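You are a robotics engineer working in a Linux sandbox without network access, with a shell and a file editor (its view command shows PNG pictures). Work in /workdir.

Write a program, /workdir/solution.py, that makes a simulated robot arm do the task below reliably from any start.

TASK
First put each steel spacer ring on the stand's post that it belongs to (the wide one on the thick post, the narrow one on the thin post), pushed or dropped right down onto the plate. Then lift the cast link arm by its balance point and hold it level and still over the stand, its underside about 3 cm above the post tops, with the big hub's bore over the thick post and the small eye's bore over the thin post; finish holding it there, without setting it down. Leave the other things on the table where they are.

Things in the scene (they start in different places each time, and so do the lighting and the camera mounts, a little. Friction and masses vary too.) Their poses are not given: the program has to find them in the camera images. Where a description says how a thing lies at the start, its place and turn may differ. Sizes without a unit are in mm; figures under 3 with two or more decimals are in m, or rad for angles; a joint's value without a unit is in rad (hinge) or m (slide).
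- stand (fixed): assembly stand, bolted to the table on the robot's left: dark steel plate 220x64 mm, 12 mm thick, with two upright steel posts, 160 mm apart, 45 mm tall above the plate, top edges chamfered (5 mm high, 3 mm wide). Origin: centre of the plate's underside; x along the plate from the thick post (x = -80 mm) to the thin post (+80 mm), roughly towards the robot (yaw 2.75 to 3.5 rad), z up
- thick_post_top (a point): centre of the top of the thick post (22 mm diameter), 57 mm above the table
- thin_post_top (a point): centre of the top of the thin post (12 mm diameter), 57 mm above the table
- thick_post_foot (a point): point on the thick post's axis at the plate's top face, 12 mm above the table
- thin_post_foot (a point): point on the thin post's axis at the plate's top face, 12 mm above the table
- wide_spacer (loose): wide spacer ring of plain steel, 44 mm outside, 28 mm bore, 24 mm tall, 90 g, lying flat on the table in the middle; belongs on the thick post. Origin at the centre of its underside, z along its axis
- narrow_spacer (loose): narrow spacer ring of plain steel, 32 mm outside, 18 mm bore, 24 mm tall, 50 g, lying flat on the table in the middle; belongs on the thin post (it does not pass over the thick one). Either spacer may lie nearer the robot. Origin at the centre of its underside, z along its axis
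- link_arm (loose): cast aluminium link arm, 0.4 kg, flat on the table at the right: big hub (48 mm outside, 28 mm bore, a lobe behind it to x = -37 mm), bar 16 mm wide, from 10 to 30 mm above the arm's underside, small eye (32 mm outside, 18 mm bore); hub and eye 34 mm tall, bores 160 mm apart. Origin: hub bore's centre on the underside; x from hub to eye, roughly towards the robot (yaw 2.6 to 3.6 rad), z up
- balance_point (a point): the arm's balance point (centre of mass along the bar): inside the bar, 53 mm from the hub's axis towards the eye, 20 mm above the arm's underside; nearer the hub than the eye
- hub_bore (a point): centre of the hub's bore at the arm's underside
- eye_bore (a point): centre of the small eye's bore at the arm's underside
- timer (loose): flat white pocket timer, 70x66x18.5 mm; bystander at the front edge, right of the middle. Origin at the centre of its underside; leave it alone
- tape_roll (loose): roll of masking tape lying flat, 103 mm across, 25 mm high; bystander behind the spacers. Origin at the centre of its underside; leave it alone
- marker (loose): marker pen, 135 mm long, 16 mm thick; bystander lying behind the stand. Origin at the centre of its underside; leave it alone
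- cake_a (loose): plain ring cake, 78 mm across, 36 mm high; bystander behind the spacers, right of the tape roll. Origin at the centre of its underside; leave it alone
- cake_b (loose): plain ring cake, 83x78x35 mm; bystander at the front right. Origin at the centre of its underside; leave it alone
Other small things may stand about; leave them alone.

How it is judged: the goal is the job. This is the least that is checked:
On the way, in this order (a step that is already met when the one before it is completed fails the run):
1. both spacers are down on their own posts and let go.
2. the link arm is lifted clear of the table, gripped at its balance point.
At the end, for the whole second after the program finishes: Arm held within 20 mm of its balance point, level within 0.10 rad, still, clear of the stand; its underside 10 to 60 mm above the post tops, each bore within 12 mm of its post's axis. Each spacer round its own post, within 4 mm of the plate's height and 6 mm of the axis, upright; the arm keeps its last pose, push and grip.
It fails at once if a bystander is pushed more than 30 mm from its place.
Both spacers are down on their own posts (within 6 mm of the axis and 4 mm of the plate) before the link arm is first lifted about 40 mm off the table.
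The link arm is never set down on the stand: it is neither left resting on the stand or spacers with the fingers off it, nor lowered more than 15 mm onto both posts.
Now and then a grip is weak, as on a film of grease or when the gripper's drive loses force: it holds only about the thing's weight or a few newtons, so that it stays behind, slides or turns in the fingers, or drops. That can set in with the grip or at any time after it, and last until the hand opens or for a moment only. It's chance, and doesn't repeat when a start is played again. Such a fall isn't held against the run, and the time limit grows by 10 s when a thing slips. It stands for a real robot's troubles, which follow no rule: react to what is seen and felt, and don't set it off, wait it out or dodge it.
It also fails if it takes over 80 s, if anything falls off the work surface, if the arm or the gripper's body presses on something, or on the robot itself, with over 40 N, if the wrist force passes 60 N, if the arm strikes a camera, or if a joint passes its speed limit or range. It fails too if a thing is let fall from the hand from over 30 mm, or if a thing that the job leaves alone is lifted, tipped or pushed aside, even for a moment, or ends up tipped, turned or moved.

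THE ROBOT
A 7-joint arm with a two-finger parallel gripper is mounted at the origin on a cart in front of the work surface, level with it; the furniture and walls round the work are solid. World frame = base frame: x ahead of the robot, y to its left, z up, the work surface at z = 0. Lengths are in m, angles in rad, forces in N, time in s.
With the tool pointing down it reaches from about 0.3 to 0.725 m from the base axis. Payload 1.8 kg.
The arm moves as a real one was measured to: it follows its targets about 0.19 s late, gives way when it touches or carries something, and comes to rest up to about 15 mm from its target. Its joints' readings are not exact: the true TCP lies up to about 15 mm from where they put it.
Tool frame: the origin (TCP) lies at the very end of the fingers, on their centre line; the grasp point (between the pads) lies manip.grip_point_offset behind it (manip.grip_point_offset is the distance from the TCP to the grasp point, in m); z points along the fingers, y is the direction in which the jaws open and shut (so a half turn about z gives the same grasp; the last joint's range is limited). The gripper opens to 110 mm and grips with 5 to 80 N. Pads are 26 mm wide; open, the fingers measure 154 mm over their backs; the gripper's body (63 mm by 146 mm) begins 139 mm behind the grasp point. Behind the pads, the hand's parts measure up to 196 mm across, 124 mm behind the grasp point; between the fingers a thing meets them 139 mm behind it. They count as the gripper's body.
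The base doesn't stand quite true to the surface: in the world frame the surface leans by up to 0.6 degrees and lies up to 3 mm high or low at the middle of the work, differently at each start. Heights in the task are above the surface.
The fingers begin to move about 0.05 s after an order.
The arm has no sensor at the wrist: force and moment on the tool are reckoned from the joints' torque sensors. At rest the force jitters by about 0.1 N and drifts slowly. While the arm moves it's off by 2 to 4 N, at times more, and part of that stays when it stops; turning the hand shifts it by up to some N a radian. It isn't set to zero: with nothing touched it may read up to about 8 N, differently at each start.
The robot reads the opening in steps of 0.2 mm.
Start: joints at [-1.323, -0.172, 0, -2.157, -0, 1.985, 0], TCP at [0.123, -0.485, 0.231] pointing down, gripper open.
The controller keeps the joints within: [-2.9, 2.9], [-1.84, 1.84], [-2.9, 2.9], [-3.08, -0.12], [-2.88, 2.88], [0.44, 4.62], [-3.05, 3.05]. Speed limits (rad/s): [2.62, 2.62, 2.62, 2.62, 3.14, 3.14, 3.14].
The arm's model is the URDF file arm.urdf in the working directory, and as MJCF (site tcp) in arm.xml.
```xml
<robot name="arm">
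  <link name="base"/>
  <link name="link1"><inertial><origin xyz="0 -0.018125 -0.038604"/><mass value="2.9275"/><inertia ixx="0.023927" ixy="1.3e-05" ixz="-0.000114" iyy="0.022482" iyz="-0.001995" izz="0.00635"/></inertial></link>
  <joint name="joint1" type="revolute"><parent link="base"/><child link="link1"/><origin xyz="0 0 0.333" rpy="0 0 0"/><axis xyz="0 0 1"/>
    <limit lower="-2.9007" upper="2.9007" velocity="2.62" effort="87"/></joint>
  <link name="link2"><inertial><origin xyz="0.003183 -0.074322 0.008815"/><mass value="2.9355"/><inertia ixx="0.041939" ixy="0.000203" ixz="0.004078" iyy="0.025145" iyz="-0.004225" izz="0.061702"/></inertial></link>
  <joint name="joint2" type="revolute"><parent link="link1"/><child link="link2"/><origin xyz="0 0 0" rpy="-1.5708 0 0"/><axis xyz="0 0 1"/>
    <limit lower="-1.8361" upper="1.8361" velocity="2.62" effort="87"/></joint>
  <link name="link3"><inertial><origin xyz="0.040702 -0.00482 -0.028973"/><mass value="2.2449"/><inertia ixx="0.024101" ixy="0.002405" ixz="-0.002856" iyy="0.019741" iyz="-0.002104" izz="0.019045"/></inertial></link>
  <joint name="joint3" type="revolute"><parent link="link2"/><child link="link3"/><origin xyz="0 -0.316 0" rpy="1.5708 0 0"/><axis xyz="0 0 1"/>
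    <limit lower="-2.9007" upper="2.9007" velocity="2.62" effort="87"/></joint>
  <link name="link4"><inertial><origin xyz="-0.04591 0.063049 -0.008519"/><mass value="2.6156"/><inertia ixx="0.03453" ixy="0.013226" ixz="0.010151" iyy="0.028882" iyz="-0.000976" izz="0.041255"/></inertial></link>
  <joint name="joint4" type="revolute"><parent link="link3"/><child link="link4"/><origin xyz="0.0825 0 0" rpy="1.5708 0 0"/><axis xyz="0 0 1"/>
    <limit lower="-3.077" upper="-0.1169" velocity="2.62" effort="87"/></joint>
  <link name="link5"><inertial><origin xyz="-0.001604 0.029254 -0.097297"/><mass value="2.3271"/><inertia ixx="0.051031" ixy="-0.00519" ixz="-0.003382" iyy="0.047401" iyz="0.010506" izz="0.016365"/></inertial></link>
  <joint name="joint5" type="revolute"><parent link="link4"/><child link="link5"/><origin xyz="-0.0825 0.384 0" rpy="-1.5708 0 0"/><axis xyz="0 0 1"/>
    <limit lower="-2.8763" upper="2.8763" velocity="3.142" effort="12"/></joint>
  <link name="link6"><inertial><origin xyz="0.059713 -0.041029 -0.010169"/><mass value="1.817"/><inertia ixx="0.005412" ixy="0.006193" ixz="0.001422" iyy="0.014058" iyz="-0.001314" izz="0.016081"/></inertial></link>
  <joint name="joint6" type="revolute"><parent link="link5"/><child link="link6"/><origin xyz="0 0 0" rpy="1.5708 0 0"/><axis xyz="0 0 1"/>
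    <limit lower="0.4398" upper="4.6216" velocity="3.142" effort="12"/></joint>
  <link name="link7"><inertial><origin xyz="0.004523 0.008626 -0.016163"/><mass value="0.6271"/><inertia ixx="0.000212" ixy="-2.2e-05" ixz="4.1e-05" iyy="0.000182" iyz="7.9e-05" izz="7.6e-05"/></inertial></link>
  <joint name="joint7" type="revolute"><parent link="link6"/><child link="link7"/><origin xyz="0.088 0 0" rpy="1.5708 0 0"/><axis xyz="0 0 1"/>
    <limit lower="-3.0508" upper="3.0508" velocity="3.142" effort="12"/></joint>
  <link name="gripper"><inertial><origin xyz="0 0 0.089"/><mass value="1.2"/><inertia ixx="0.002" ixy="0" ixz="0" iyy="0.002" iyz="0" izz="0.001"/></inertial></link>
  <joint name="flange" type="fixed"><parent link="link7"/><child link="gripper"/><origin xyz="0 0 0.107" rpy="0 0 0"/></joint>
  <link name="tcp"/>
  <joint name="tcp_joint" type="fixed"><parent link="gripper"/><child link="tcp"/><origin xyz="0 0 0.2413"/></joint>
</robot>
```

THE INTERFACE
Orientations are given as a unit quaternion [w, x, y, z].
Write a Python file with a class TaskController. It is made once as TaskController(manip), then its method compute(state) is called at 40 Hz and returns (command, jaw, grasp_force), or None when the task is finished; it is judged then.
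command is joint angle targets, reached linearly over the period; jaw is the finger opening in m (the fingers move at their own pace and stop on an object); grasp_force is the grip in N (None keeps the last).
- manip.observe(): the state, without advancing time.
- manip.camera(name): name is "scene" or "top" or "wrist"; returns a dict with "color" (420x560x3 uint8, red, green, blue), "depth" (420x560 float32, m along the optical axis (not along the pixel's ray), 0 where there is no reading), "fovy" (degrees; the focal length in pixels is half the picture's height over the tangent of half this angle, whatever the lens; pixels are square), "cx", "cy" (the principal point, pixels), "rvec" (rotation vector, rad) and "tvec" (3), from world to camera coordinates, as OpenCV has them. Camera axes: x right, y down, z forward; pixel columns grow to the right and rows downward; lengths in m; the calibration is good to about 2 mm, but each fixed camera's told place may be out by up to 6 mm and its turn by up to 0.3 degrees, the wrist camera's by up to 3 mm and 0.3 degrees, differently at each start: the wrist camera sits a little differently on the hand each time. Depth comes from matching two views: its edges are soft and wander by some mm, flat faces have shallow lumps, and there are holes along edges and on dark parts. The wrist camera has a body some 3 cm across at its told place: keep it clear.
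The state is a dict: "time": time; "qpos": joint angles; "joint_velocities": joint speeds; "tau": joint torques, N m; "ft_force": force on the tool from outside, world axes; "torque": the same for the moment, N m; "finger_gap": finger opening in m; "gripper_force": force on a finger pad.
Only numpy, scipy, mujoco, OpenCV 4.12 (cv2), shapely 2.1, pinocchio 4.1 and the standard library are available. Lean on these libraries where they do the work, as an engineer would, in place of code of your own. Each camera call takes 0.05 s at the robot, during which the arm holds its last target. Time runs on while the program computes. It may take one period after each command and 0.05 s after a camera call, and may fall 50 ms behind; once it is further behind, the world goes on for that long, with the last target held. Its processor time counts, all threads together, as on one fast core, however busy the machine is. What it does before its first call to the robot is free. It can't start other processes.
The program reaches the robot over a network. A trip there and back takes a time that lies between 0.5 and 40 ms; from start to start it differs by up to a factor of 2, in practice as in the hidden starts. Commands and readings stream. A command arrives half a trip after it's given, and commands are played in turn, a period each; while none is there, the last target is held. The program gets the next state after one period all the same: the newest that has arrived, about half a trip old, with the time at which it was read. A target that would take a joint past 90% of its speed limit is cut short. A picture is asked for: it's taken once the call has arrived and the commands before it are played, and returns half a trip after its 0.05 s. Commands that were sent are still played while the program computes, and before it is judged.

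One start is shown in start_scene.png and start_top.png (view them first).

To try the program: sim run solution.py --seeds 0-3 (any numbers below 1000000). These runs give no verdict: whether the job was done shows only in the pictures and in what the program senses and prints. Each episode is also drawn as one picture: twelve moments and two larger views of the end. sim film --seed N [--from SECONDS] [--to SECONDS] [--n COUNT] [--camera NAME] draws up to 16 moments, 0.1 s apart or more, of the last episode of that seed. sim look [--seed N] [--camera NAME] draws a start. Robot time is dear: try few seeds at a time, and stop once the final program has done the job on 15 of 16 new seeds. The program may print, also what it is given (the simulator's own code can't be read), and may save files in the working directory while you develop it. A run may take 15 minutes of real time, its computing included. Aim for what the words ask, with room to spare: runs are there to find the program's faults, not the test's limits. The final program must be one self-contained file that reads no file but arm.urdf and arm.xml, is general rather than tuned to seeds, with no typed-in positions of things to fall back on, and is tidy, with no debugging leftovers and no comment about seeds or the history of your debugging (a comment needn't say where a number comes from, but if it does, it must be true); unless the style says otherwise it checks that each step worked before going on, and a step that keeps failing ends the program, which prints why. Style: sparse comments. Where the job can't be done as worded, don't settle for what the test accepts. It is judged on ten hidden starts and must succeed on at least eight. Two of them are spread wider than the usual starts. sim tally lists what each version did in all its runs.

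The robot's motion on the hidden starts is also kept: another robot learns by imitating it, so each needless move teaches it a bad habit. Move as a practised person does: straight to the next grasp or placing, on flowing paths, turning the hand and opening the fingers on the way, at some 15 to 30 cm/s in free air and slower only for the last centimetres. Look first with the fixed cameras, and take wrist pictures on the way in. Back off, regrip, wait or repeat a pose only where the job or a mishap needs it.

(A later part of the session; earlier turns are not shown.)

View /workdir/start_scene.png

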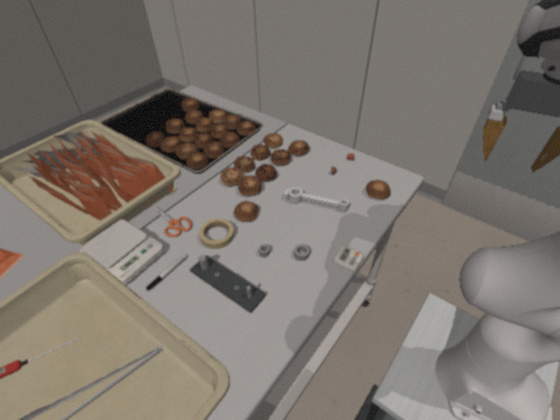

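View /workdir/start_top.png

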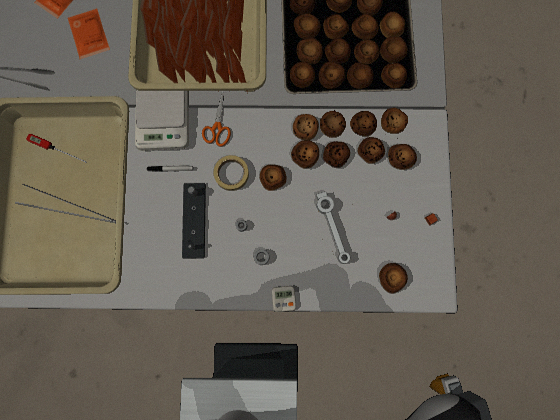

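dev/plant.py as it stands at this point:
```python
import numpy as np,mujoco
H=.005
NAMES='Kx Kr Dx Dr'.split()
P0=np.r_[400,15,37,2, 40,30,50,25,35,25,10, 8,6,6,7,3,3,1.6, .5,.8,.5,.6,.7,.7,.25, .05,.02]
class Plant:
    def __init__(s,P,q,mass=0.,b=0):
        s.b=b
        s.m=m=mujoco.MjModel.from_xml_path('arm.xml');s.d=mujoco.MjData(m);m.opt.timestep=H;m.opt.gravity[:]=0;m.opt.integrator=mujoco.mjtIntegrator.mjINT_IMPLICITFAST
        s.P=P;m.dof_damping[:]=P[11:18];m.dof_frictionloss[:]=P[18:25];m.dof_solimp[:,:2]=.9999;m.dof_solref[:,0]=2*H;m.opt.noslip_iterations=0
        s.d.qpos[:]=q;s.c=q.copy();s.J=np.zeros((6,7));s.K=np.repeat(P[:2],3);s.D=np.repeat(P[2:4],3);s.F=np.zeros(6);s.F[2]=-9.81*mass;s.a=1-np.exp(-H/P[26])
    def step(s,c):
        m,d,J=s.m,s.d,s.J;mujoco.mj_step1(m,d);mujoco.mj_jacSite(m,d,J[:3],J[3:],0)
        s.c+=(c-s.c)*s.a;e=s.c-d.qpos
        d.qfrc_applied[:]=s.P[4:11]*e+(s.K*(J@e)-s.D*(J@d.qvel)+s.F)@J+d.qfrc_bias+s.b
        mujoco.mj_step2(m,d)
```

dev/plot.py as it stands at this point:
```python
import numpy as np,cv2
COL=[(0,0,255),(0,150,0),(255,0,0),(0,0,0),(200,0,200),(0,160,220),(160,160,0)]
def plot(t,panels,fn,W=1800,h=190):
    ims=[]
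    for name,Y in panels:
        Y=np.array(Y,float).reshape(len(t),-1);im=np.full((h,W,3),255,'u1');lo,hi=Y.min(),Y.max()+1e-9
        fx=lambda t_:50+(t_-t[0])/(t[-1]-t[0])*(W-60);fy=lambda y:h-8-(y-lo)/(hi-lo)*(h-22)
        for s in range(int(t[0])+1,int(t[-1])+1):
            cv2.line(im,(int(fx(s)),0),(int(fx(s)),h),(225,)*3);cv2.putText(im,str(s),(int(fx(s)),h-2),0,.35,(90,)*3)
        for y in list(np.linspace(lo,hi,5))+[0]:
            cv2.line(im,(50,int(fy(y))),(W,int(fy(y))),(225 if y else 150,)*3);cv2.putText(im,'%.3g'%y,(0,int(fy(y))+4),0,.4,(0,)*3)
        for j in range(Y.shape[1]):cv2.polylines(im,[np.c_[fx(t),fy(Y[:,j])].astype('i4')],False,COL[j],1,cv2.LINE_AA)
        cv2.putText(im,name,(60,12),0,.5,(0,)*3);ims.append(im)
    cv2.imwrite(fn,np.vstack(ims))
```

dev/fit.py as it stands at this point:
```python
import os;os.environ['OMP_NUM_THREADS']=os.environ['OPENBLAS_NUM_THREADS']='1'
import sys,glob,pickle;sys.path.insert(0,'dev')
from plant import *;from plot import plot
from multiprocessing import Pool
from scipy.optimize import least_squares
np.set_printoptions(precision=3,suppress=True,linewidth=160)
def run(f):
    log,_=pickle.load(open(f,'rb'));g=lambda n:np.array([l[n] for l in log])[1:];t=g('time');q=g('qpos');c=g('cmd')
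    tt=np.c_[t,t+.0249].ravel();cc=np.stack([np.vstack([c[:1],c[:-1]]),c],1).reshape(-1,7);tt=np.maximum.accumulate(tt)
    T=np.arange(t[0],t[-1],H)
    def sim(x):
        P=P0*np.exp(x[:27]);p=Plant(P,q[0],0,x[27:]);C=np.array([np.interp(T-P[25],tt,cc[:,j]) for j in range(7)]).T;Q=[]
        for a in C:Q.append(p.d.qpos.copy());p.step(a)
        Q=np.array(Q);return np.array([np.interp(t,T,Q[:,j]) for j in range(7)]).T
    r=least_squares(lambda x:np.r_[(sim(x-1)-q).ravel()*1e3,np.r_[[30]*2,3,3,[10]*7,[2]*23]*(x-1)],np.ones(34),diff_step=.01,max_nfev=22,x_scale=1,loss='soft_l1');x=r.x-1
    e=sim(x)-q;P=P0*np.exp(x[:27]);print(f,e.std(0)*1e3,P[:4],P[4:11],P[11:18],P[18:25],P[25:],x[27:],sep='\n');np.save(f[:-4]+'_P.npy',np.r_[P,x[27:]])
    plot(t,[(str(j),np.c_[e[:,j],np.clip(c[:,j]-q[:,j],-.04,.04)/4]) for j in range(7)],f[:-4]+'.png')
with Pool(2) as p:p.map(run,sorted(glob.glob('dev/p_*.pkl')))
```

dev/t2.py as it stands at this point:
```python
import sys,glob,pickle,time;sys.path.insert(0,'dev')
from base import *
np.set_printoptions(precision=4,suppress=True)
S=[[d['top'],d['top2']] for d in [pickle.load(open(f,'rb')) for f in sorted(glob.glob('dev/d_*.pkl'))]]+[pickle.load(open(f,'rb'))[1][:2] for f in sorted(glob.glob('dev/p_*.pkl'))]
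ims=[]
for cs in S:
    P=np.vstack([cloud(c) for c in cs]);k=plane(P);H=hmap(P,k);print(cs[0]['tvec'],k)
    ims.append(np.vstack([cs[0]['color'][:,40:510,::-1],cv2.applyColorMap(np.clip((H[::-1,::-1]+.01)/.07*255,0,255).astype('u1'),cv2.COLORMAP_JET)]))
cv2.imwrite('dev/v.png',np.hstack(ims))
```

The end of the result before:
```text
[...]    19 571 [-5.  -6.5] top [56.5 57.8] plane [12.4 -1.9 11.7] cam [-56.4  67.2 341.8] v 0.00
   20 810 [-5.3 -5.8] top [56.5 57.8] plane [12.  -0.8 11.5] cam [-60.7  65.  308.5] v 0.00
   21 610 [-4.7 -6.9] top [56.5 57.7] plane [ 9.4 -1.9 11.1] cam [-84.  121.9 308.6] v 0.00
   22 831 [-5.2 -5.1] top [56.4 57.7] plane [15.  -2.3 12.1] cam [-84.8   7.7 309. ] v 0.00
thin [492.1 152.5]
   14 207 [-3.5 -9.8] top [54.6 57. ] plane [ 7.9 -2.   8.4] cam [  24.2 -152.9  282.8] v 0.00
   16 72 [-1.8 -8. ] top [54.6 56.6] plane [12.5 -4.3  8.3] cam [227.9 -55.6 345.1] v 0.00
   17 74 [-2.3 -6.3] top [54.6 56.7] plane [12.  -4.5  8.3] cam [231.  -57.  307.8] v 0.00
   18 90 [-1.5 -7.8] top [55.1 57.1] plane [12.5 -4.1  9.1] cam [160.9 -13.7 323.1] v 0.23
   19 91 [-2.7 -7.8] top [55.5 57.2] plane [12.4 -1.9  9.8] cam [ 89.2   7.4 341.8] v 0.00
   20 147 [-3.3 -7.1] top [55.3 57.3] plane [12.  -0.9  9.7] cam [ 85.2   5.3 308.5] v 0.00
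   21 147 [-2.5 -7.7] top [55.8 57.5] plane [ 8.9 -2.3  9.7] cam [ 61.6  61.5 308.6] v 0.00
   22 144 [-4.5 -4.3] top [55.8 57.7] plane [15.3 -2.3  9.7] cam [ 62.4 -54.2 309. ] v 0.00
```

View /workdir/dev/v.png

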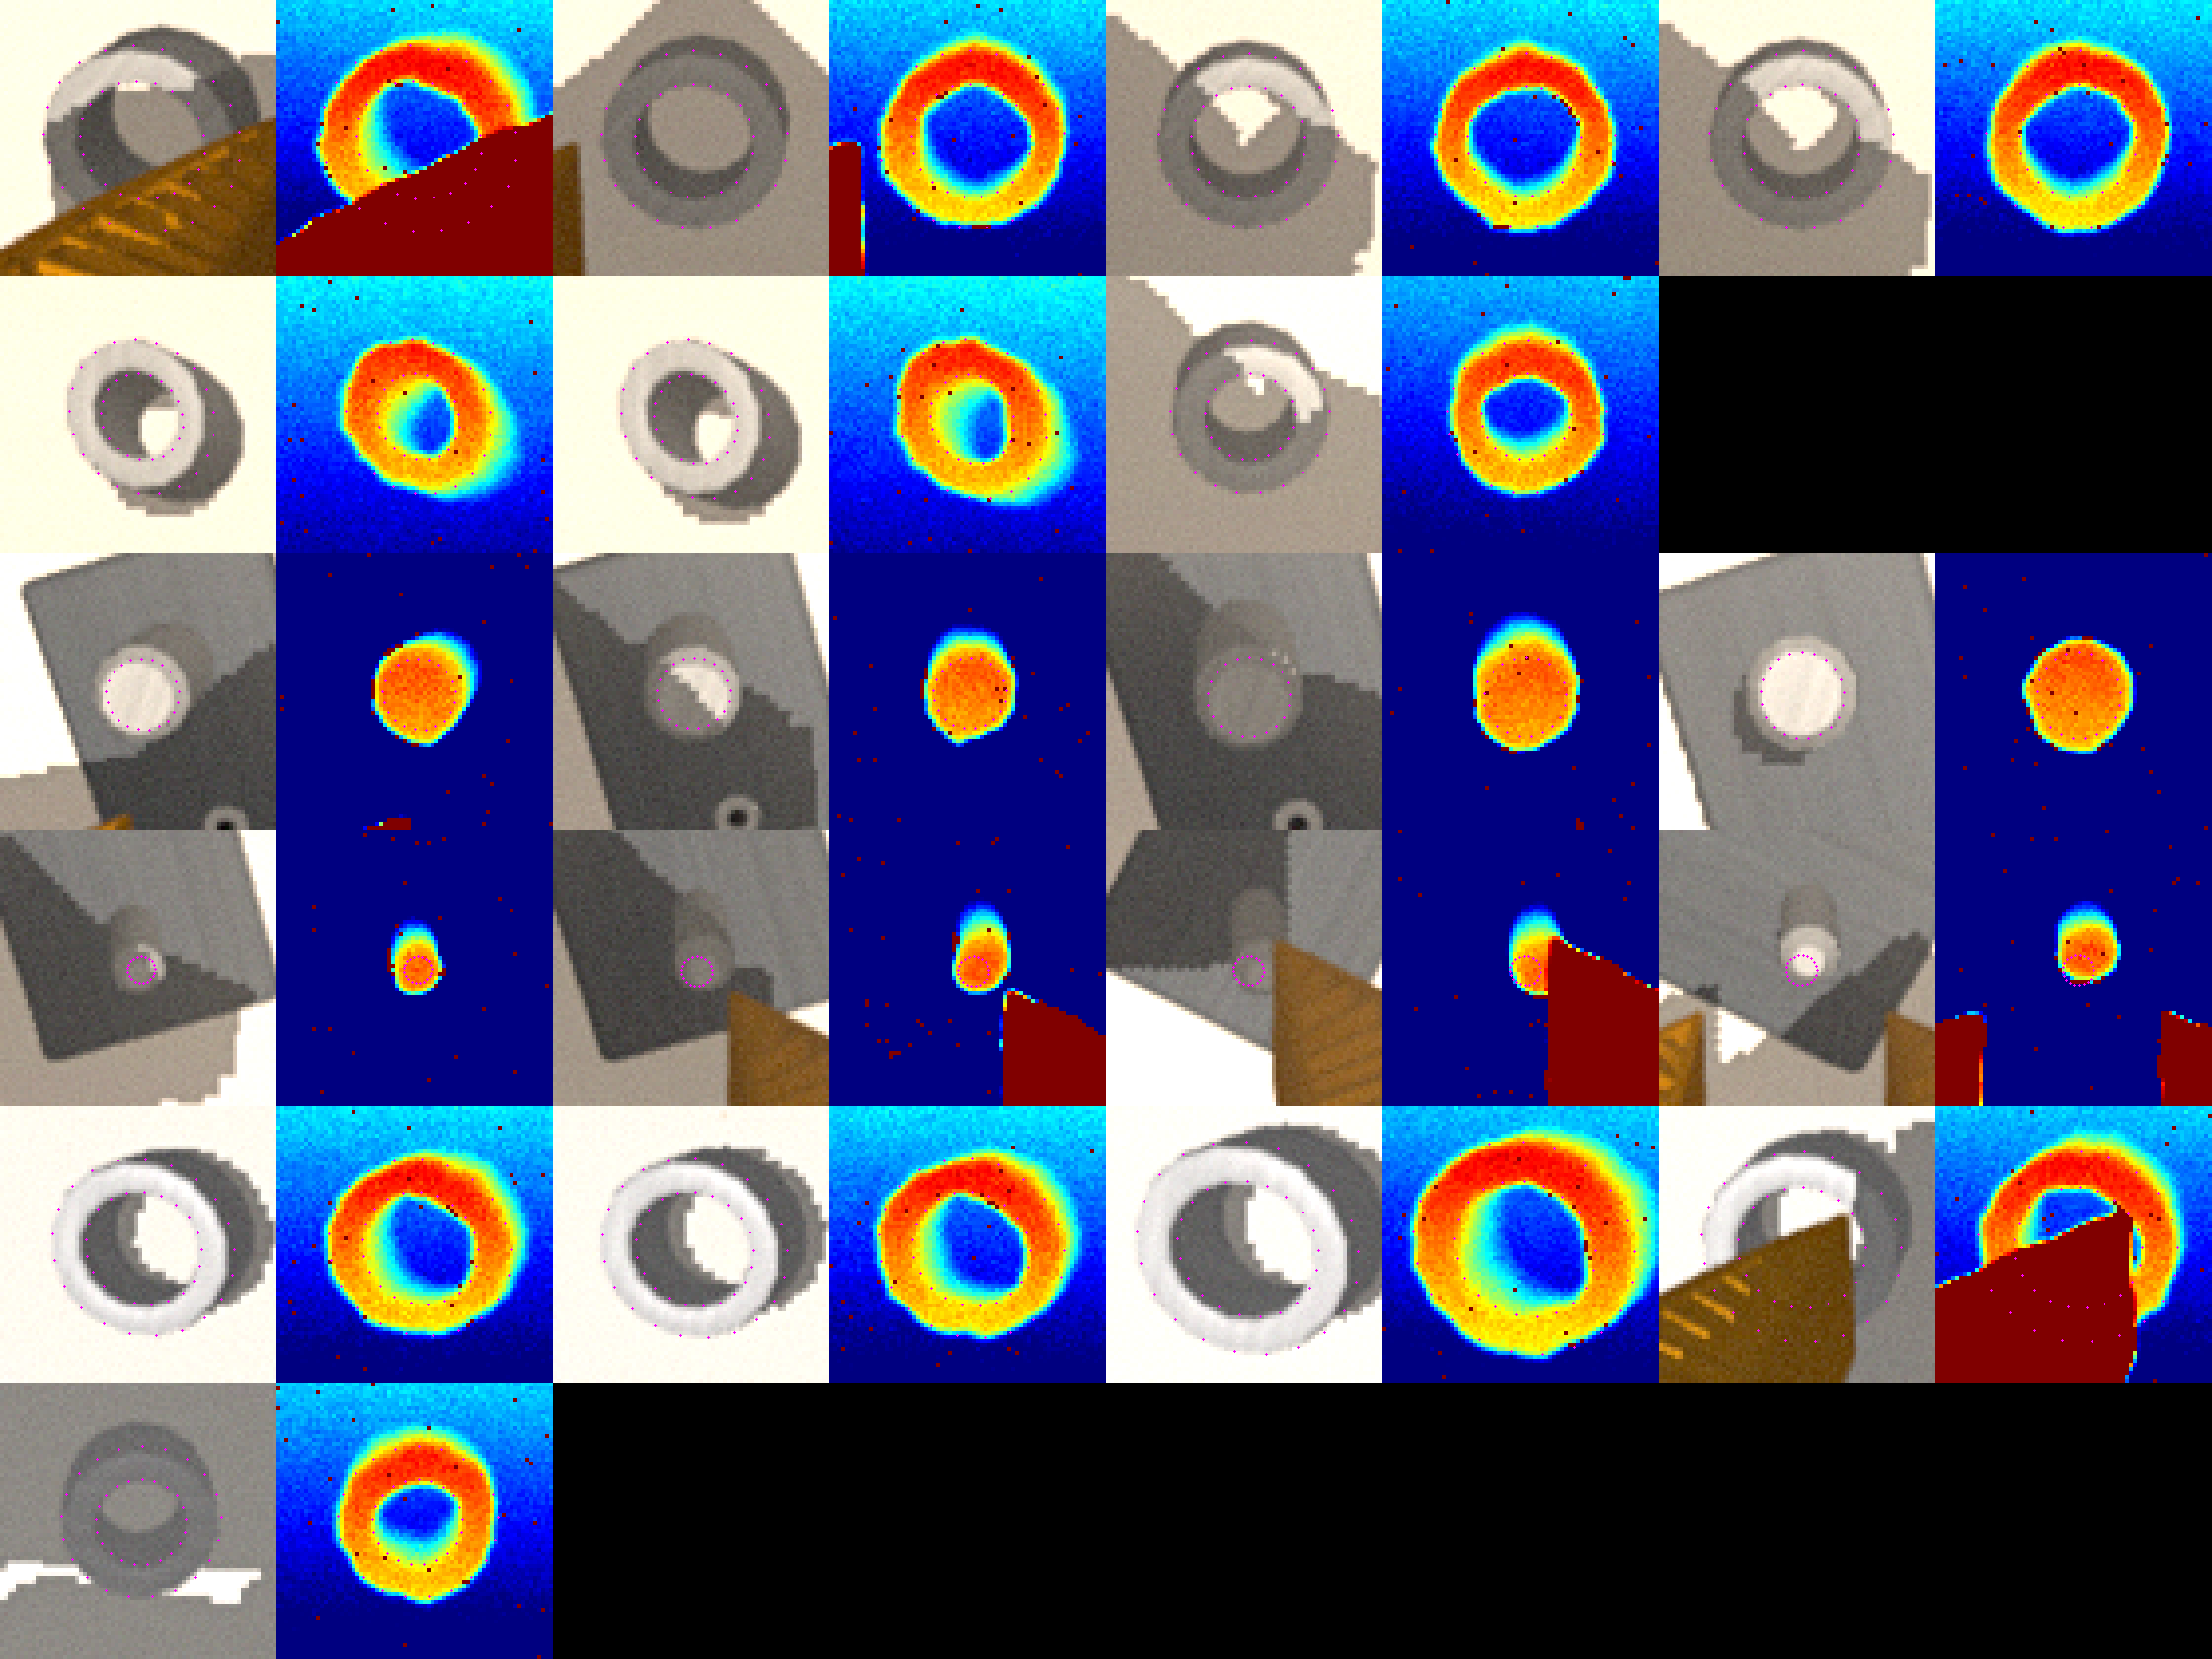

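```bash
cd /workdir; cat > dev/motion.py <<'E'
import cv2
import mujoco
import numpy as np
from scipy.spatial.transform import Rotation

DT = 0.025
UP = np.array([0.0, 0.0, 1.0])
XY, Z, TURN = [0, 1], [2], [3, 4]
RAMP = 0.5


def hand_rotation(yaw, pitch):
    return Rotation.from_euler("xyz", [np.pi, pitch, yaw]).as_matrix()


def travel_time(distance, speed):
    cruise = abs(distance) / speed
    return cruise + RAMP if cruise > RAMP else max(2 * np.sqrt(cruise * RAMP), 0.3)


class Path:
    """Hand pose (x, y, z, yaw, pitch) as a sum of smooth strokes, which may overlap."""

    def __init__(self, pose):
        self.goal = np.array(pose, float)
        self.strokes = []
        self.now = 0.0

    def move(self, axes, target, duration, delay=0.0):
        step = np.zeros(5)
        step[axes] = target - self.goal[axes]
        self.goal += step
        self.strokes.append((step, self.now + delay, duration))
        return self.now + delay + duration

    def pose(self, ahead=0.0):
        pose = self.goal.copy()
        for step, start, duration in self.strokes:
            ramp = min(RAMP, duration / 2)
            t = min(max(self.now + ahead - start, 0.0), duration)
            rise, fall = min(t / ramp, 1.0), max(1 - (duration - t) / ramp, 0.0)
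            done = ramp * (rise**3 - rise**4 / 2 - fall**3 + fall**4 / 2) + max(t - ramp, 0.0)
            pose -= step * (1 - done / (duration - ramp))
        return pose

    def tick(self):
        self.now += DT
        self.strokes = [s for s in self.strokes if s[1] + s[2] > self.now - 2 * DT]


class Arm:
    """Kinematics, and joint targets that make up for the soft arm's lag, friction and load."""

    JOINT_STIFFNESS = np.array([70.0, 40, 40, 38, 35, 48, 11])
    JOINT_DAMPING = np.array([9.0, 8, 8, 7, 3, 3.6, 1.3])
    TOOL_STIFFNESS = np.repeat([300.0, 15], 3)
    TOOL_DAMPING = np.repeat([25.0, 2], 3)
    FRICTION = np.array([0.9, 1.1, 0.8, 0.9, 0.9, 1.5, 0.37])
    G = dict(kp=1.0, ki=3.0, ke=4.0, v0=0.03, fs=0.9, delay=0.07, kd=0.05, ms=1.0, ds=1.0)

    def __init__(self):
        self.model = mujoco.MjModel.from_xml_path("arm.xml")
        self.data = mujoco.MjData(self.model)
        self.history = []
        self.integral = np.zeros(7)

    def fk(self, q):
        self.data.qpos[:] = q
        mujoco.mj_kinematics(self.model, self.data)
        return self.data.site_xpos[0].copy(), self.data.site_xmat[0].reshape(3, 3).copy()

    def jacobian(self, q):
        self.fk(q)
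        mujoco.mj_comPos(self.model, self.data)
        J = np.zeros((6, 7))
        mujoco.mj_jacSite(self.model, self.data, J[:3], J[3:], 0)
        return J

    def ik(self, pose, q, steps=3):
        R = hand_rotation(*pose[3:])
        for _ in range(steps):
            p, now = self.fk(q)
            error = np.r_[pose[:3] - p, cv2.Rodrigues(R @ now.T)[0].ravel(), -0.1 * q[2]]
            J = np.vstack([self.jacobian(q), 0.1 * np.eye(7)[2]])
            q = q + np.linalg.solve(J.T @ J + 1e-4 * np.eye(7), J.T @ error)
        return q

    def command(self, path, state, load):
        G=self.G
        last = self.history[-1][1] if self.history else state["qpos"]
        before, q, after = (self.ik(path.pose(k * DT), last) for k in (-1, 0, 1))
        speed, accel = (after - before) / (2 * DT), (after - 2 * q + before) / DT**2
        self.history = self.history[-12:] + [(state["time"], q, speed)]
        times, qs, speeds = map(np.array, zip(*self.history))
        due = lambda a: np.array([np.interp(state["time"] - G['delay'], times, c) for c in a.T])
        error, speed_error = due(qs) - state["qpos"], due(speeds) - state["joint_velocities"]
        self.integral = np.clip(self.integral + G['ki'] * DT * np.clip(error, -0.01, 0.01), -0.04, 0.04)

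        J = self.jacobian(q)
        mujoco.mj_forward(self.model, self.data)
        torque = np.zeros(7)
        mujoco.mj_mulM(self.model, self.data, torque, accel*G['ms'])
        torque += G['ds']*(self.JOINT_DAMPING * speed + J.T @ (self.TOOL_DAMPING * (J @ speed))) + J[2] * load
        torque += G['fs'] * self.FRICTION * np.tanh((speed + G['ke'] * error) / G['v0'])
        K = np.diag(self.JOINT_STIFFNESS) + J.T @ (self.TOOL_STIFFNESS[:, None] * J)
        return q + np.linalg.solve(K, torque) + G['kp'] * error + G['kd']*speed_error + self.integral
E
cat > dev/tune.py <<'E'
import os;os.environ['OMP_NUM_THREADS']=os.environ['OPENBLAS_NUM_THREADS']='1'
import sys;sys.path.insert(0,'dev')
from motion import *;from plant import *;from plot import plot
from multiprocessing import Pool
np.set_printoptions(precision=2,suppress=True,linewidth=160)
PA=np.load('dev/p_e4e4_P.npy');PB=np.load('dev/p_fd34_P.npy')
PC=np.r_[394,17,44,2.2,47,20,30,47,34,47,7.4,5.7,5.5,5,9,2.5,4.7,.97,.76,.81,.5,.9,1.1,1.6,.38,.059,.023,0,0,0,.6,0,.1,0]
PL=[(PA,.045),(PB,.095),(PC,.05),(PC,.09)]
def sim(a):
    G,k,fn=a;P,delay=PL[k];arm=Arm();arm.G=G;q0=np.array([-1.323,-.172,0,-2.157,0,1.985,0]);pl=Plant(P,q0,0,P[27:])
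    p,R=arm.fk(q0);path=Path([*p,-1.323,0]);L=[];buf=[q0]*int(round((delay-0)/H));t=[0.];last=[q0];rng=np.random.default_rng(0);marks=[]
    def play(c,n):
        for i in range(n):buf.append(last[0]+(c-last[0])*(i+1)/n);pl.step(buf.pop(0));t[0]+=H
        last[0]=c
    def run(until,crit=0):
        while path.now<until:
            path.tick();st=dict(time=t[0],qpos=pl.d.qpos+rng.normal(0,2e-5,7),joint_velocities=pl.d.qvel+rng.normal(0,.0025,7))
            c=arm.command(path,st,0);L.append(np.r_[t[0],arm.fk(st['qpos'])[0],path.pose(-DT*2)[:3],crit,c-st['qpos'],path.goal[:3],pl.d.qvel]);play(c,5)
    for (x,y,yaw,z0,z1) in [(.5,-.1,.3,.04,.008),(.64,.2,.3,.07,.02),(.6,0,1.,.04,.008),(.47,.15,1.2,.07,.02),(.55,-.3,0,.04,.007),(.58,.18,.2,.095,.095)]:
        d=.3 if path.goal[2]<.05 else 0
        if d:path.move(Z,.09,.8)
        T=travel_time(np.hypot(*(path.goal[:2]-[x,y])),.27);e=path.move(XY,[x,y],T,d);path.move(TURN,[yaw,0],T,d)
        Tz=max(.8,T*(path.goal[2]>.2));path.move(Z,z0,Tz,d+T+.15-Tz)
        run(e-.4);play(last[0],14);path.move(XY,path.goal[:2]+rng.normal(0,.004,2),.5);run(e+.05)
        e=path.move(Z,z1,.9);run(e-.6);run(e+.1,1);run(e+.4,2)
    L=np.array(L);e=(L[:,1:4]-L[:,4:7])*1e3;c=L[:,7];v=np.diff(L[:,1:4],axis=0)/np.diff(L[:,0])[:,None];acc=np.diff(v,axis=0)/DT
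    if fn:plot(L[:,0],[('p',L[:,1:4]),('e',np.c_[np.clip(e,-6,6),c]),('v',np.c_[v,np.linalg.norm(v,axis=1)][[0,*range(len(v))]]),('c',L[:,8:15]),('qd',L[:,18:])],fn)
    return [np.sqrt((e[c==1,:2]**2).sum(1).mean()),np.sqrt((e[c==2]**2).sum(1).mean()),np.sqrt((acc**2).sum(1).mean()),np.sqrt((L[c==2,18:]**2).sum(1).mean())*100]
if __name__=='__main__':
  with Pool(4) as p:
    def ev(G,fn=None):r=np.array(p.map(sim,[(G,k,fn and fn%k) for k in range(4)]));return (r@[1,.5,4,.3]).mean(),r
    G=dict(Arm.G);best,r=ev(G);print(best,r)
    for f in(1.6,1.3,1.15):
        for k in G:
            for s in(f,1/f):
                ok=0
                for _ in range(3):
                    G2=dict(G);G2[k]*=s;c,r2=ev(G2)
                    if c<best-.005:best,G,r=c,G2,r2;ok=1
                    else:break
                if ok:break
        print(best,G,r,sep='\n')
    ev(G,'dev/v%d.png')
E
time python dev/tune.py
```

View /workdir/dev/v1.png

```text
5.308271510307852 [[0.83 0.81 0.55 0.09]
 [2.48 2.32 0.69 2.68]
 [1.35 1.2  0.5  0.22]
 [2.7  1.85 0.57 2.12]]
3.8823949739928216
{'kp': 1.0, 'ki': 3.0, 'ke': 4.0, 'v0': 0.03, 'fs': 0.9, 'delay': 0.11200000000000002, 'kd': 0.08000000000000002, 'ms': 1.0, 'ds': 1.0}
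[[1.44 1.68 0.49 0.44]
 [1.74 1.71 0.57 0.65]
 [0.54 0.56 0.43 0.28]
 [0.93 1.09 0.49 0.27]]
3.7822526472181672
{'kp': 1.0, 'ki': 3.9000000000000004, 'ke': 3.0769230769230766, 'v0': 0.023076923076923075, 'fs': 0.9, 'delay': 0.11200000000000002, 'kd': 0.08000000000000002, 'ms': 1.0, 'ds': 1.0}
[[1.22 1.24 0.48 0.37]
 [1.73 1.95 0.56 0.99]
 [0.54 0.38 0.42 0.33]
 [0.78 1.11 0.48 0.7 ]]
3.12641747490217
{'kp': 0.6575162324319883, 'ki': 5.15775, 'ke': 4.679615384615383, 'v0': 0.015173451517661269, 'fs': 0.9, 'delay': 0.1288, 'kd': 0.09200000000000001, 'ms': 1.0, 'ds': 1.0}
[[1.13 1.09 0.44 1.03]
 [0.87 0.8  0.49 0.21]
 [0.74 0.56 0.4  0.52]
 [0.56 0.62 0.43 0.34]]

real	0m46.894s
user	3m3.580s
sys	0m0.173s
```

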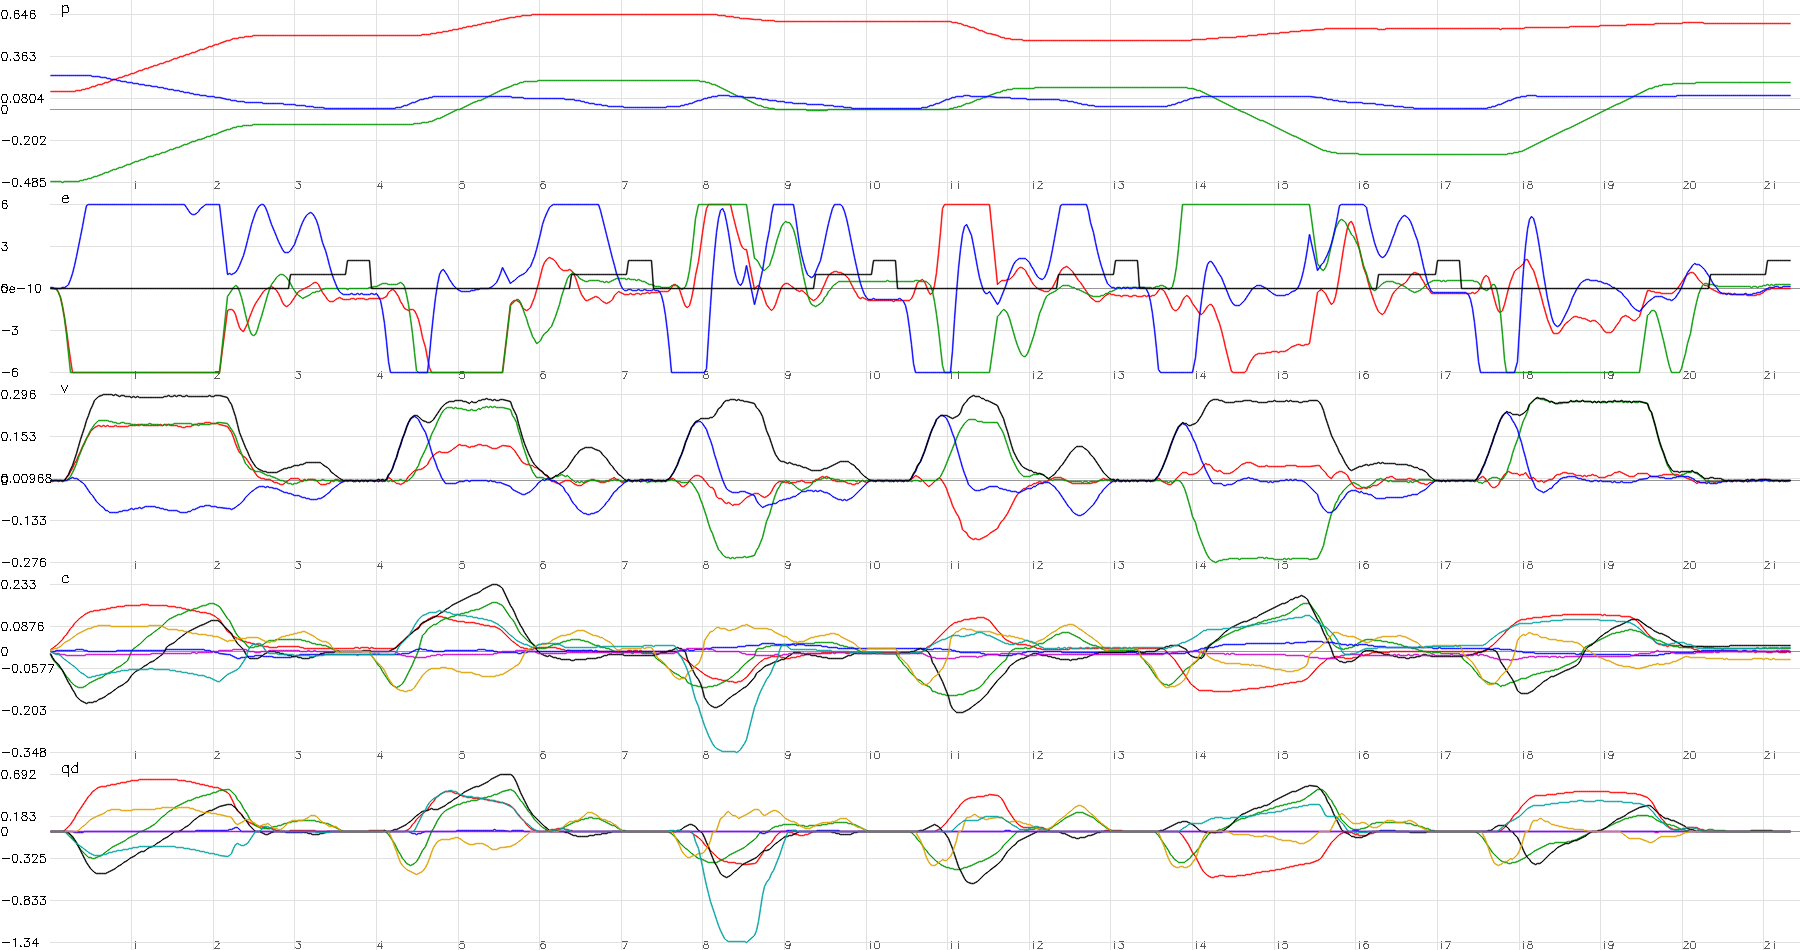

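```bash
cd /workdir; cat > dev/vision.py <<'E'
from collections import namedtuple
import cv2
import numpy as np
from scipy.optimize import least_squares
from scipy.spatial.transform import Rotation
UP = np.array([0.0, 0.0, 1.0])

PLATE, POST_TOP, SPAN, BALANCE = 0.012, 0.057, 0.160, 0.053
CELL = 0.0025
Pose = namedtuple("Pose", "p R")

def about_z(angle):
    return Rotation.from_euler("z", angle).as_matrix()


def prism(*faces):
    """Signed distance to a solid, from the signed distances to its perpendicular faces."""
    faces = np.array(faces)
    return np.sqrt((np.maximum(faces, 0) ** 2).sum(0)) + np.minimum(faces.max(0), 0)


def tube(x, y, z, outer, bore, height):
    return prism(abs(np.hypot(x, y) - (outer + bore) / 4) - (outer - bore) / 4, abs(z) - height / 2)


class Spacer:
    """Origin at the centre, z along the bore."""

    rest, reach, height = 0.012, 0.025, 0.024

    def __init__(self, name, width, bore, weight, post):
        self.name, self.width, self.bore, self.weight, self.post = name, width, bore, weight, post
        self.area = np.pi / 4 * (width**2 - bore**2)

    def distance(self, x, y, z):
        return tube(x, y, z, self.width, self.bore, self.height)


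class Link:
    """Origin at the balance point, x towards the eye."""

    name, width, weight, area = "link arm", 0.016, 3.9, 0.004
    rest, reach = 0.020, 0.125

    def distance(self, x, y, z):
        x = x + BALANCE
        return np.min([tube(x, y, z + 0.003, 0.048, 0.028, 0.034),
                       tube(x - SPAN, y, z + 0.003, 0.032, 0.018, 0.034),
                       prism(abs(x - 0.084) - 0.064, abs(y) - 0.008, abs(z) - 0.010),
                       prism(abs(x + 0.029) - 0.008, abs(y) - 0.014, abs(z) - 0.011)], axis=0)


class Post:
    """Origin at the centre of the top."""

    rest, reach = POST_TOP, 0.045

    def __init__(self, name, width, along):
        self.name, self.width, self.along = name, width, along
        self.area = np.pi / 4 * width**2

    def distance(self, x, y, z):
        side = np.hypot(x, y) - self.width / 2
        return np.maximum(prism(side, z), (5 * (side + 0.003) + 3 * z) / np.hypot(5, 3))


THICK, THIN = Post("thick post", 0.022, -SPAN / 2), Post("thin post", 0.012, SPAN / 2)
SPACERS = (Spacer("wide spacer", 0.044, 0.028, 0.9, THICK), Spacer("narrow spacer", 0.032, 0.018, 0.5, THIN))
LINK = Link()


class Stand:
    rest, reach = 0.0, 0.116

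    def distance(self, x, y, z):
        plate = prism(abs(x) - 0.110, abs(y) - 0.032, z - PLATE)
        return np.min([plate] + [p.distance(x - p.along, y, z - POST_TOP) for p in (THICK, THIN)], axis=0)


STAND = Stand()


def template(part):
    """Height of a part's top over a grid round its origin."""
    n = int(part.reach / CELL) + 5
    x, y, z = np.meshgrid(*[np.arange(-n, n + 1) * CELL] * 2, np.arange(0.001, POST_TOP, 0.002))
    inside = part.distance(y, x, z - part.rest) < 1e-4
    return ((z + 0.001) * inside).max(2).astype(np.float32)


TEMPLATES = {part: template(part) for part in (*SPACERS, LINK, STAND)}


def camera_pose(picture):
    R = cv2.Rodrigues(np.asarray(picture["rvec"], float))[0].T
    return Pose(-R @ picture["tvec"], R)


def back_project(picture, max_step):
    """World points and the area that each covers, leaving out the blur along depth edges."""
    depth = picture["depth"]
    focal = len(depth) / 2 / np.tan(np.radians(picture["fovy"]) / 2)
    depth = np.where(depth > 0, depth, cv2.medianBlur(depth, 3))
    step = cv2.morphologyEx(depth, cv2.MORPH_GRADIENT, np.ones((3, 3)))
    v, u = np.nonzero((depth > 0) & (step < max_step))
    z = depth[v, u]
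    camera = camera_pose(picture)
    rays = np.c_[(u - picture["cx"]) / focal, (v - picture["cy"]) / focal, np.ones(len(z))]
    return (rays * z[:, None]) @ camera.R.T + camera.p, (z / focal) ** 2


class View:
    """A point cloud, with heights above the table as it is seen round a given place."""

    def __init__(self, points, areas, near, radius):
        keep = (abs(points[:, 0] - near[0]) < radius) & (abs(points[:, 1] - near[1]) < radius) & (points[:, 2] > -0.04)
        self.points, self.areas = points[keep], areas[keep]
        low = self.points[self.points[:, 2] < 0.04][::9]
        if len(low) < 100:
            raise Trouble("the table is not in view")
        A = np.c_[low[:, :2], np.ones(len(low))]
        self.plane = np.array([0, 0, np.percentile(low[:, 2], 35)])
        for tolerance in (0.008, 0.005, 0.004):
            flat = abs(A @ self.plane - low[:, 2]) < tolerance
            self.plane = np.linalg.lstsq(A[flat], low[flat, 2], rcond=None)[0]
        self.heights = self.points[:, 2] - self.table(self.points)

    def table(self, p):
        return p[..., :2] @ self.plane[:2] + self.plane[2]

    def resting(self, part, xy, yaw=0.0):
        return Pose(np.r_[xy, self.table(xy) + part.rest], about_z(yaw))

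    def fit(self, part, pose, among, margin=0.012, stiffness=0.01):
        """Fit a part's surface to the points; gives its pose and the share of its top that was seen."""
        close = among & (((self.points - pose.p) ** 2).sum(1) < (part.reach + margin) ** 2)
        points, areas = self.points[close], self.areas[close]
        gaps = lambda at, cloud: part.distance(*((cloud - at.p) @ at.R).T)
        for band, scale in ((margin, margin / 3), (0.004, 0.0015)):
            cloud = points[gaps(pose, points) < band]
            if len(cloud) < 15:
                return pose, 0.0
            cloud = cloud[:: len(cloud) // 700 + 1]
            moved = lambda x, at=pose: Pose(at.p + x[:3], cv2.Rodrigues(x[3:])[0] @ at.R)
            result = least_squares(lambda x: np.r_[gaps(moved(x), cloud), 0.1 * x[:3], stiffness * x[3:]], np.zeros(6),
                                   loss="soft_l1", f_scale=scale, x_scale=np.repeat([0.02, 0.02 / part.reach], 3),
                                   ftol=2e-3, max_nfev=12)
            pose = moved(result.x)
        return pose, areas[abs(gaps(pose, points)) < 0.002].sum() / part.area


class Relief:
    """Height map of a view, on a square grid."""

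    def __init__(self, view, centre, radius):
        self.size = 2 * int(radius / CELL) + 1
        self.corner = centre[:2] - self.size // 2 * CELL
        cells, inside = self.cells(view.points)
        index = np.ravel_multi_index(cells[inside].T, (self.size,) * 2)
        total, count = (cv2.GaussianBlur(np.bincount(index, w, self.size**2).reshape(self.size, -1).astype(np.float32), (0, 0), 0.8)
                        for w in (np.clip(view.heights[inside], -0.005, 0.08), None))
        self.known = (count > 0.2).astype(np.float32)
        self.height = self.known * total / np.maximum(count, 0.2)

    def cells(self, points):
        cells = np.rint((points[:, :2] - self.corner) / CELL).astype(int)
        inside = ((cells >= 0) & (cells < self.size)).all(1)
        return np.clip(cells, 0, self.size - 1), inside

    def grid(self):
        return self.corner + CELL * np.moveaxis(np.indices(self.height.shape), 0, -1)

    def match(self, part, yaws=(0.0,), allowed=True):
        """Best place for a part lying flat: misfit (0 perfect, 1 bare table), xy and yaw."""
        found = []
        for yaw in yaws:
            top = TEMPLATES[part]
            top = cv2.warpAffine(top, cv2.getRotationMatrix2D((len(top) // 2,) * 2, np.degrees(yaw), 1), top.shape)
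            mask = cv2.dilate((top > 0).astype(np.float32), cv2.getStructuringElement(cv2.MORPH_ELLIPSE, (9, 9)))
            top = cv2.GaussianBlur(top, (0, 0), 1.0) * mask
            terms = ((self.height**2, mask), (self.height, -2 * top), (self.known, 0.5 * top**2))
            misfit = 0.5 + sum(cv2.filter2D(a, -1, b, borderType=cv2.BORDER_CONSTANT) for a, b in terms) / (top**2).sum()
            misfit = np.where(allowed, misfit, np.inf)
            cell = np.unravel_index(misfit.argmin(), misfit.shape)
            found.append((misfit[cell], self.corner + CELL * np.array(cell), yaw))
        return min(found, key=lambda f: f[0])
E
cat > dev/t6.py <<'E'
import os;os.environ['OMP_NUM_THREADS']=os.environ['OPENBLAS_NUM_THREADS']='1'
import sys,glob,pickle,time;sys.path.insert(0,'dev')
from vision import *
cv2.setNumThreads(1)
np.set_printoptions(precision=1,suppress=True,linewidth=160)
T=time.process_time
for n,f in enumerate(sorted(glob.glob('dev/p_*.pkl'))):
    log,pics=pickle.load(open(f,'rb'));t=T()
    v=View(*map(np.concatenate,zip(*[back_project(c,1) for c in pics[:2]])),(.55,-.05),.42);r=Relief(v,np.array([.55,-.05]),.42);print(T()-t,v.plane*1e3)
    M={}
    for p,y in((LINK,np.arange(2.3,3.95,.07)),(STAND,np.arange(2.5,3.8,.07)),(SPACERS[0],[0]),(SPACERS[1],[0])):
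        M[p]=r.match(p,y);print(M[p][0],M[p][1]*1e3,M[p][2],T()-t)
    for p in SPACERS:
        m=r.match(p,[0],np.linalg.norm(r.grid()-M[p][1],axis=-1)>.03);print('second',m[0],m[1]*1e3)
    for p in(THICK,THIN):M[p]=(0,M[STAND][1]+p.along*about_z(M[STAND][2])[:2,0],0)
    for p in (*SPACERS,THICK,THIN,LINK):
        print(p.name)
        for i,c in enumerate(pics):
            if c['name']!='wrist' or np.linalg.norm(camera_pose(c).p[:2]-M[p][1])>.125:continue
            t=T();v=View(*back_project(c,.012),M[p][1],.17);t1=T()-t
            k=v.heights<.066;v.points,v.areas,v.heights=v.points[k],v.areas[k],v.heights[k]
            if isinstance(p,Post):
                k=(abs(v.heights-.056)<.004)&(np.linalg.norm(v.points[:,:2]-M[p][1],axis=1)<.03);s,xy,yaw=0,np.median(v.points[k,:2],0),0
                pose,sh=v.fit(p,v.resting(p,xy,yaw),v.heights>.04,.006,10)
            else:
                s,xy,yaw=Relief(v,M[p][1],p.reach+.04).match(p,[M[p][2]] if p is not LINK else M[p][2]+np.array([-.05,0,.05]))
                pose,sh=v.fit(p,v.resting(p,xy,yaw),v.heights>.005)
            print(i,'%.2f'%s,(xy-M[p][1])*1e3,(pose.p[:2]-M[p][1])*1e3,'z %.1f'%((pose.p[2]-v.table(pose.p))*1e3),pose.R[:2,2]*1e3,'yaw %.3f share %.2f t %.3f %.3f'%(np.arctan2(pose.R[1,0],pose.R[0,0]),sh,t1,T()-t))
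            if p is LINK and i==6:
                L=(v.points-pose.p)@pose.R;im=np.zeros((400,1400,3),'u1');L=L[v.heights>.003]
                for x,y,z in L:
                    col=cv2.applyColorMap(np.uint8([[np.clip((z-0)/.016*255,0,255)]]),2)[0,0].tolist();cv2.circle(im,(int(x*6e3+600),int(200+y*6e3)),2,col,-1)
                cv2.imwrite('dev/v.png',im)
E
python dev/t6.py
```

View /workdir/dev/v.png

```text
0.05384048900000005 [-9.4  2.9  3.6]
0.08238435 [ 480. -345.] 3.069999999999998 0.438570008
0.058315992 [555. 175.] 3.4799999999999978 0.7139798100000001
0.12667987 [ 462.5 -132.5] 0 0.728938254
0.1300315 [602.5  15. ] 0 0.743260273
second 0.5 [ 130. -395.]
second 0.5 [ 130. -470.]
wide spacer
8 0.12 [  2.5 -12.5] [  3.8 -13.9] z 11.8 [ 1.8 17.9] yaw -0.000 share 0.96 t 0.024 0.040
9 0.12 [  2.5 -12.5] [  3.9 -13.7] z 11.9 [ 9.  16.2] yaw -0.000 share 0.87 t 0.020 0.033
10 0.14 [  2.5 -12.5] [  4.  -13.3] z 11.9 [ 6.1 12.6] yaw -0.000 share 0.93 t 0.021 0.035
11 0.29 [  2.5 -12.5] [  4.4 -12.1] z 11.9 [ 0.  15.2] yaw -0.000 share 1.03 t 0.021 0.038
12 0.29 [  2.5 -12.5] [  4.5 -12. ] z 11.9 [2.2 8.2] yaw -0.000 share 1.00 t 0.019 0.036
13 0.46 [  2.5 -12.5] [  4.5 -12. ] z 11.8 [ 6.7 25.3] yaw -0.000 share 1.07 t 0.019 0.035
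narrow spacer
14 0.07 [  0.  -12.5] [  1.5 -11.9] z 11.9 [-2.4 19.1] yaw 0.000 share 1.00 t 0.021 0.037
22 0.50 [-25. -65.] [-25. -65.] z 12.0 [0. 0.] yaw 0.000 share 0.00 t 0.019 0.027
thick post
15 0.00 [  9.9 -15.2] [  8.1 -13.9] z 56.9 [-0.  0.] yaw 0.000 share 0.87 t 0.017 0.029
16 0.00 [ 10.  -13.3] [  7.6 -14. ] z 56.9 [-0.  0.] yaw 0.000 share 0.77 t 0.019 0.030
17 0.00 [ 10.1 -12.8] [  7.5 -13.4] z 56.9 [ 0. -0.] yaw 0.000 share 0.84 t 0.016 0.028
18 0.00 [  8.3 -13.9] [  7.5 -13.5] z 56.8 [0. 0.] yaw -0.000 share 0.73 t 0.015 0.027
19 0.00 [  6.8 -15. ] [  8.2 -14.2] z 57.1 [0. 0.] yaw -0.000 share 1.03 t 0.017 0.027
20 0.00 [  3.3 -14. ] [  8.4 -13.2] z 56.9 [0. 0.] yaw -0.000 share 0.73 t 0.017 0.028
21 0.00 [  4.8 -15. ] [  7.3 -16. ] z 56.8 [-0.  0.] yaw 0.000 share 1.07 t 0.016 0.028
thin post
19 0.00 [ 8.5 -9. ] [ 6.4 -9.9] z 56.7 [0. 0.] yaw -0.000 share 0.71 t 0.016 0.027
20 0.00 [ 7.9 -7.9] [ 6.1 -8.6] z 56.8 [-0.  0.] yaw 0.000 share 0.81 t 0.018 0.030
21 0.00 [ 5.5 -7.6] [  5.6 -10.7] z 57.0 [-0. -0.] yaw -0.000 share 0.64 t 0.016 0.029
22 0.00 [ 9.8 -8.5] [ 8.2 -7.2] z 56.7 [ 0. -0.] yaw 0.000 share 0.81 t 0.017 0.029
link arm
3 0.08 [  2.5 -12.5] [  1.3 -12.5] z 19.9 [13.9 23.3] yaw 3.064 share 0.97 t 0.016 0.049
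4 0.07 [  0.  -12.5] [  0.9 -12.6] z 19.8 [8.5 8.8] yaw 3.065 share 0.89 t 0.019 0.051
5 0.07 [  0.  -12.5] [  1.1 -12.5] z 19.8 [10.  13.1] yaw 3.069 share 0.89 t 0.020 0.055
6 0.10 [  2.5 -12.5] [  2.2 -10.5] z 19.9 [ 9.5 22.5] yaw 3.072 share 0.95 t 0.021 0.060
0.04678548300000074 [-1.   5.9  3. ]
0.1251871 [ 607.5 -267.5] 3.2099999999999977 0.37771714100000153
0.07782251 [565.  122.5] 2.7799999999999994 0.6411912070000021
0.14316934 [ 612.5 -137.5] 0 0.6559726660000003
0.13417324 [427.5 -10. ] 0 0.6706964960000015
second 0.5 [ 130. -470.]
second 0.49367788 [882.5  92.5]
wide spacer
7 0.29 [-10.  -5.] [-8.5 -6.9] z 11.9 [-5.9 17.5] yaw 0.000 share 0.68 t 0.020 0.035
8 0.11 [-10.   -7.5] [-8.3 -7.9] z 11.8 [-0.2 15.7] yaw -0.000 share 1.02 t 0.020 0.034
9 0.11 [-10.   -7.5] [-8.6 -8.1] z 11.8 [-3.3  4.9] yaw 0.000 share 0.99 t 0.018 0.031
10 0.11 [-10.   -7.5] [-8.8 -7.6] z 11.9 [-11.6  10. ] yaw 0.000 share 1.00 t 0.017 0.031
11 0.23 [-10.  -5.] [-8.  -6.3] z 11.9 [-3.   8.6] yaw 0.000 share 1.11 t 0.021 0.039
12 0.22 [-10.  -5.] [-8.1 -6.8] z 11.9 [-10.6   5.8] yaw 0.000 share 1.11 t 0.021 0.040
13 0.22 [-10.  -5.] [-8.2 -6.4] z 11.8 [-2.2 10. ] yaw 0.000 share 1.13 t 0.021 0.038
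narrow spacer
14 0.14 [-5.  -7.5] [-2.4 -6.3] z 11.9 [-3.5  3. ] yaw 0.000 share 1.16 t 0.019 0.036
thick post
15 0.00 [ -4.1 -11.9] [ -3.9 -10.9] z 56.9 [-0.  0.] yaw 0.000 share 0.76 t 0.018 0.029
16 0.00 [ -2. -11.] [ -4.2 -11.1] z 56.9 [-0.  0.] yaw 0.000 share 0.90 t 0.018 0.029
17 0.00 [ -2.1 -10.4] [ -4.5 -10.7] z 56.9 [-0. -0.] yaw -0.000 share 0.87 t 0.019 0.032
18 0.00 [-3.3 -9. ] [ -4.2 -10.4] z 56.9 [-0. -0.] yaw -0.000 share 0.77 t 0.018 0.031
19 0.00 [-5.1 -9. ] [ -3.8 -11.1] z 57.0 [-0. -0.] yaw -0.000 share 0.97 t 0.017 0.028
20 0.00 [-5.4 -8.2] [ -4.  -10.1] z 57.0 [-0. -0.] yaw -0.000 share 1.09 t 0.018 0.029
22 0.00 [-5.5 -8. ] [-3.2 -8. ] z 56.9 [0. 0.] yaw -0.000 share 1.07 t 0.018 0.029
thin post
19 0.00 [-0.1 -6. ] [-2.2 -6.7] z 56.9 [-0. -0.] yaw -0.000 share 0.84 t 0.018 0.029
20 0.00 [-0.5 -4.9] [-2.6 -5.4] z 56.9 [0. 0.] yaw -0.000 share 0.90 t 0.017 0.029
21 0.00 [ 0.1 -5.7] [-1.6 -7.1] z 57.0 [-0.  0.] yaw 0.000 share 0.92 t 0.017 0.028
22 0.00 [-0.6 -4.4] [-2.5 -3. ] z 56.9 [0. 0.] yaw 0.000 share 0.78 t 0.018 0.030
link arm
3 0.12 [-10.   -7.5] [-9.7 -9.1] z 19.8 [-1.2 23.6] yaw -3.050 share 1.04 t 0.016 0.048
4 0.11 [-10.   -7.5] [-9.7 -8.9] z 19.9 [-1.5 10.9] yaw -3.047 share 0.93 t 0.017 0.054
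5 0.11 [-10.   -7.5] [-9.7 -8.2] z 19.8 [-0.7 11.2] yaw -3.044 share 0.91 t 0.018 0.054
6 0.10 [-10.   -7.5] [-8.9 -7.9] z 19.8 [-1.4  5.5] yaw -3.047 share 0.96 t 0.020 0.057
7 0.26 [-10. -10.] [-9.3 -7.3] z 19.8 [-2.6  1. ] yaw -3.042 share 0.81 t 0.017 0.050
```

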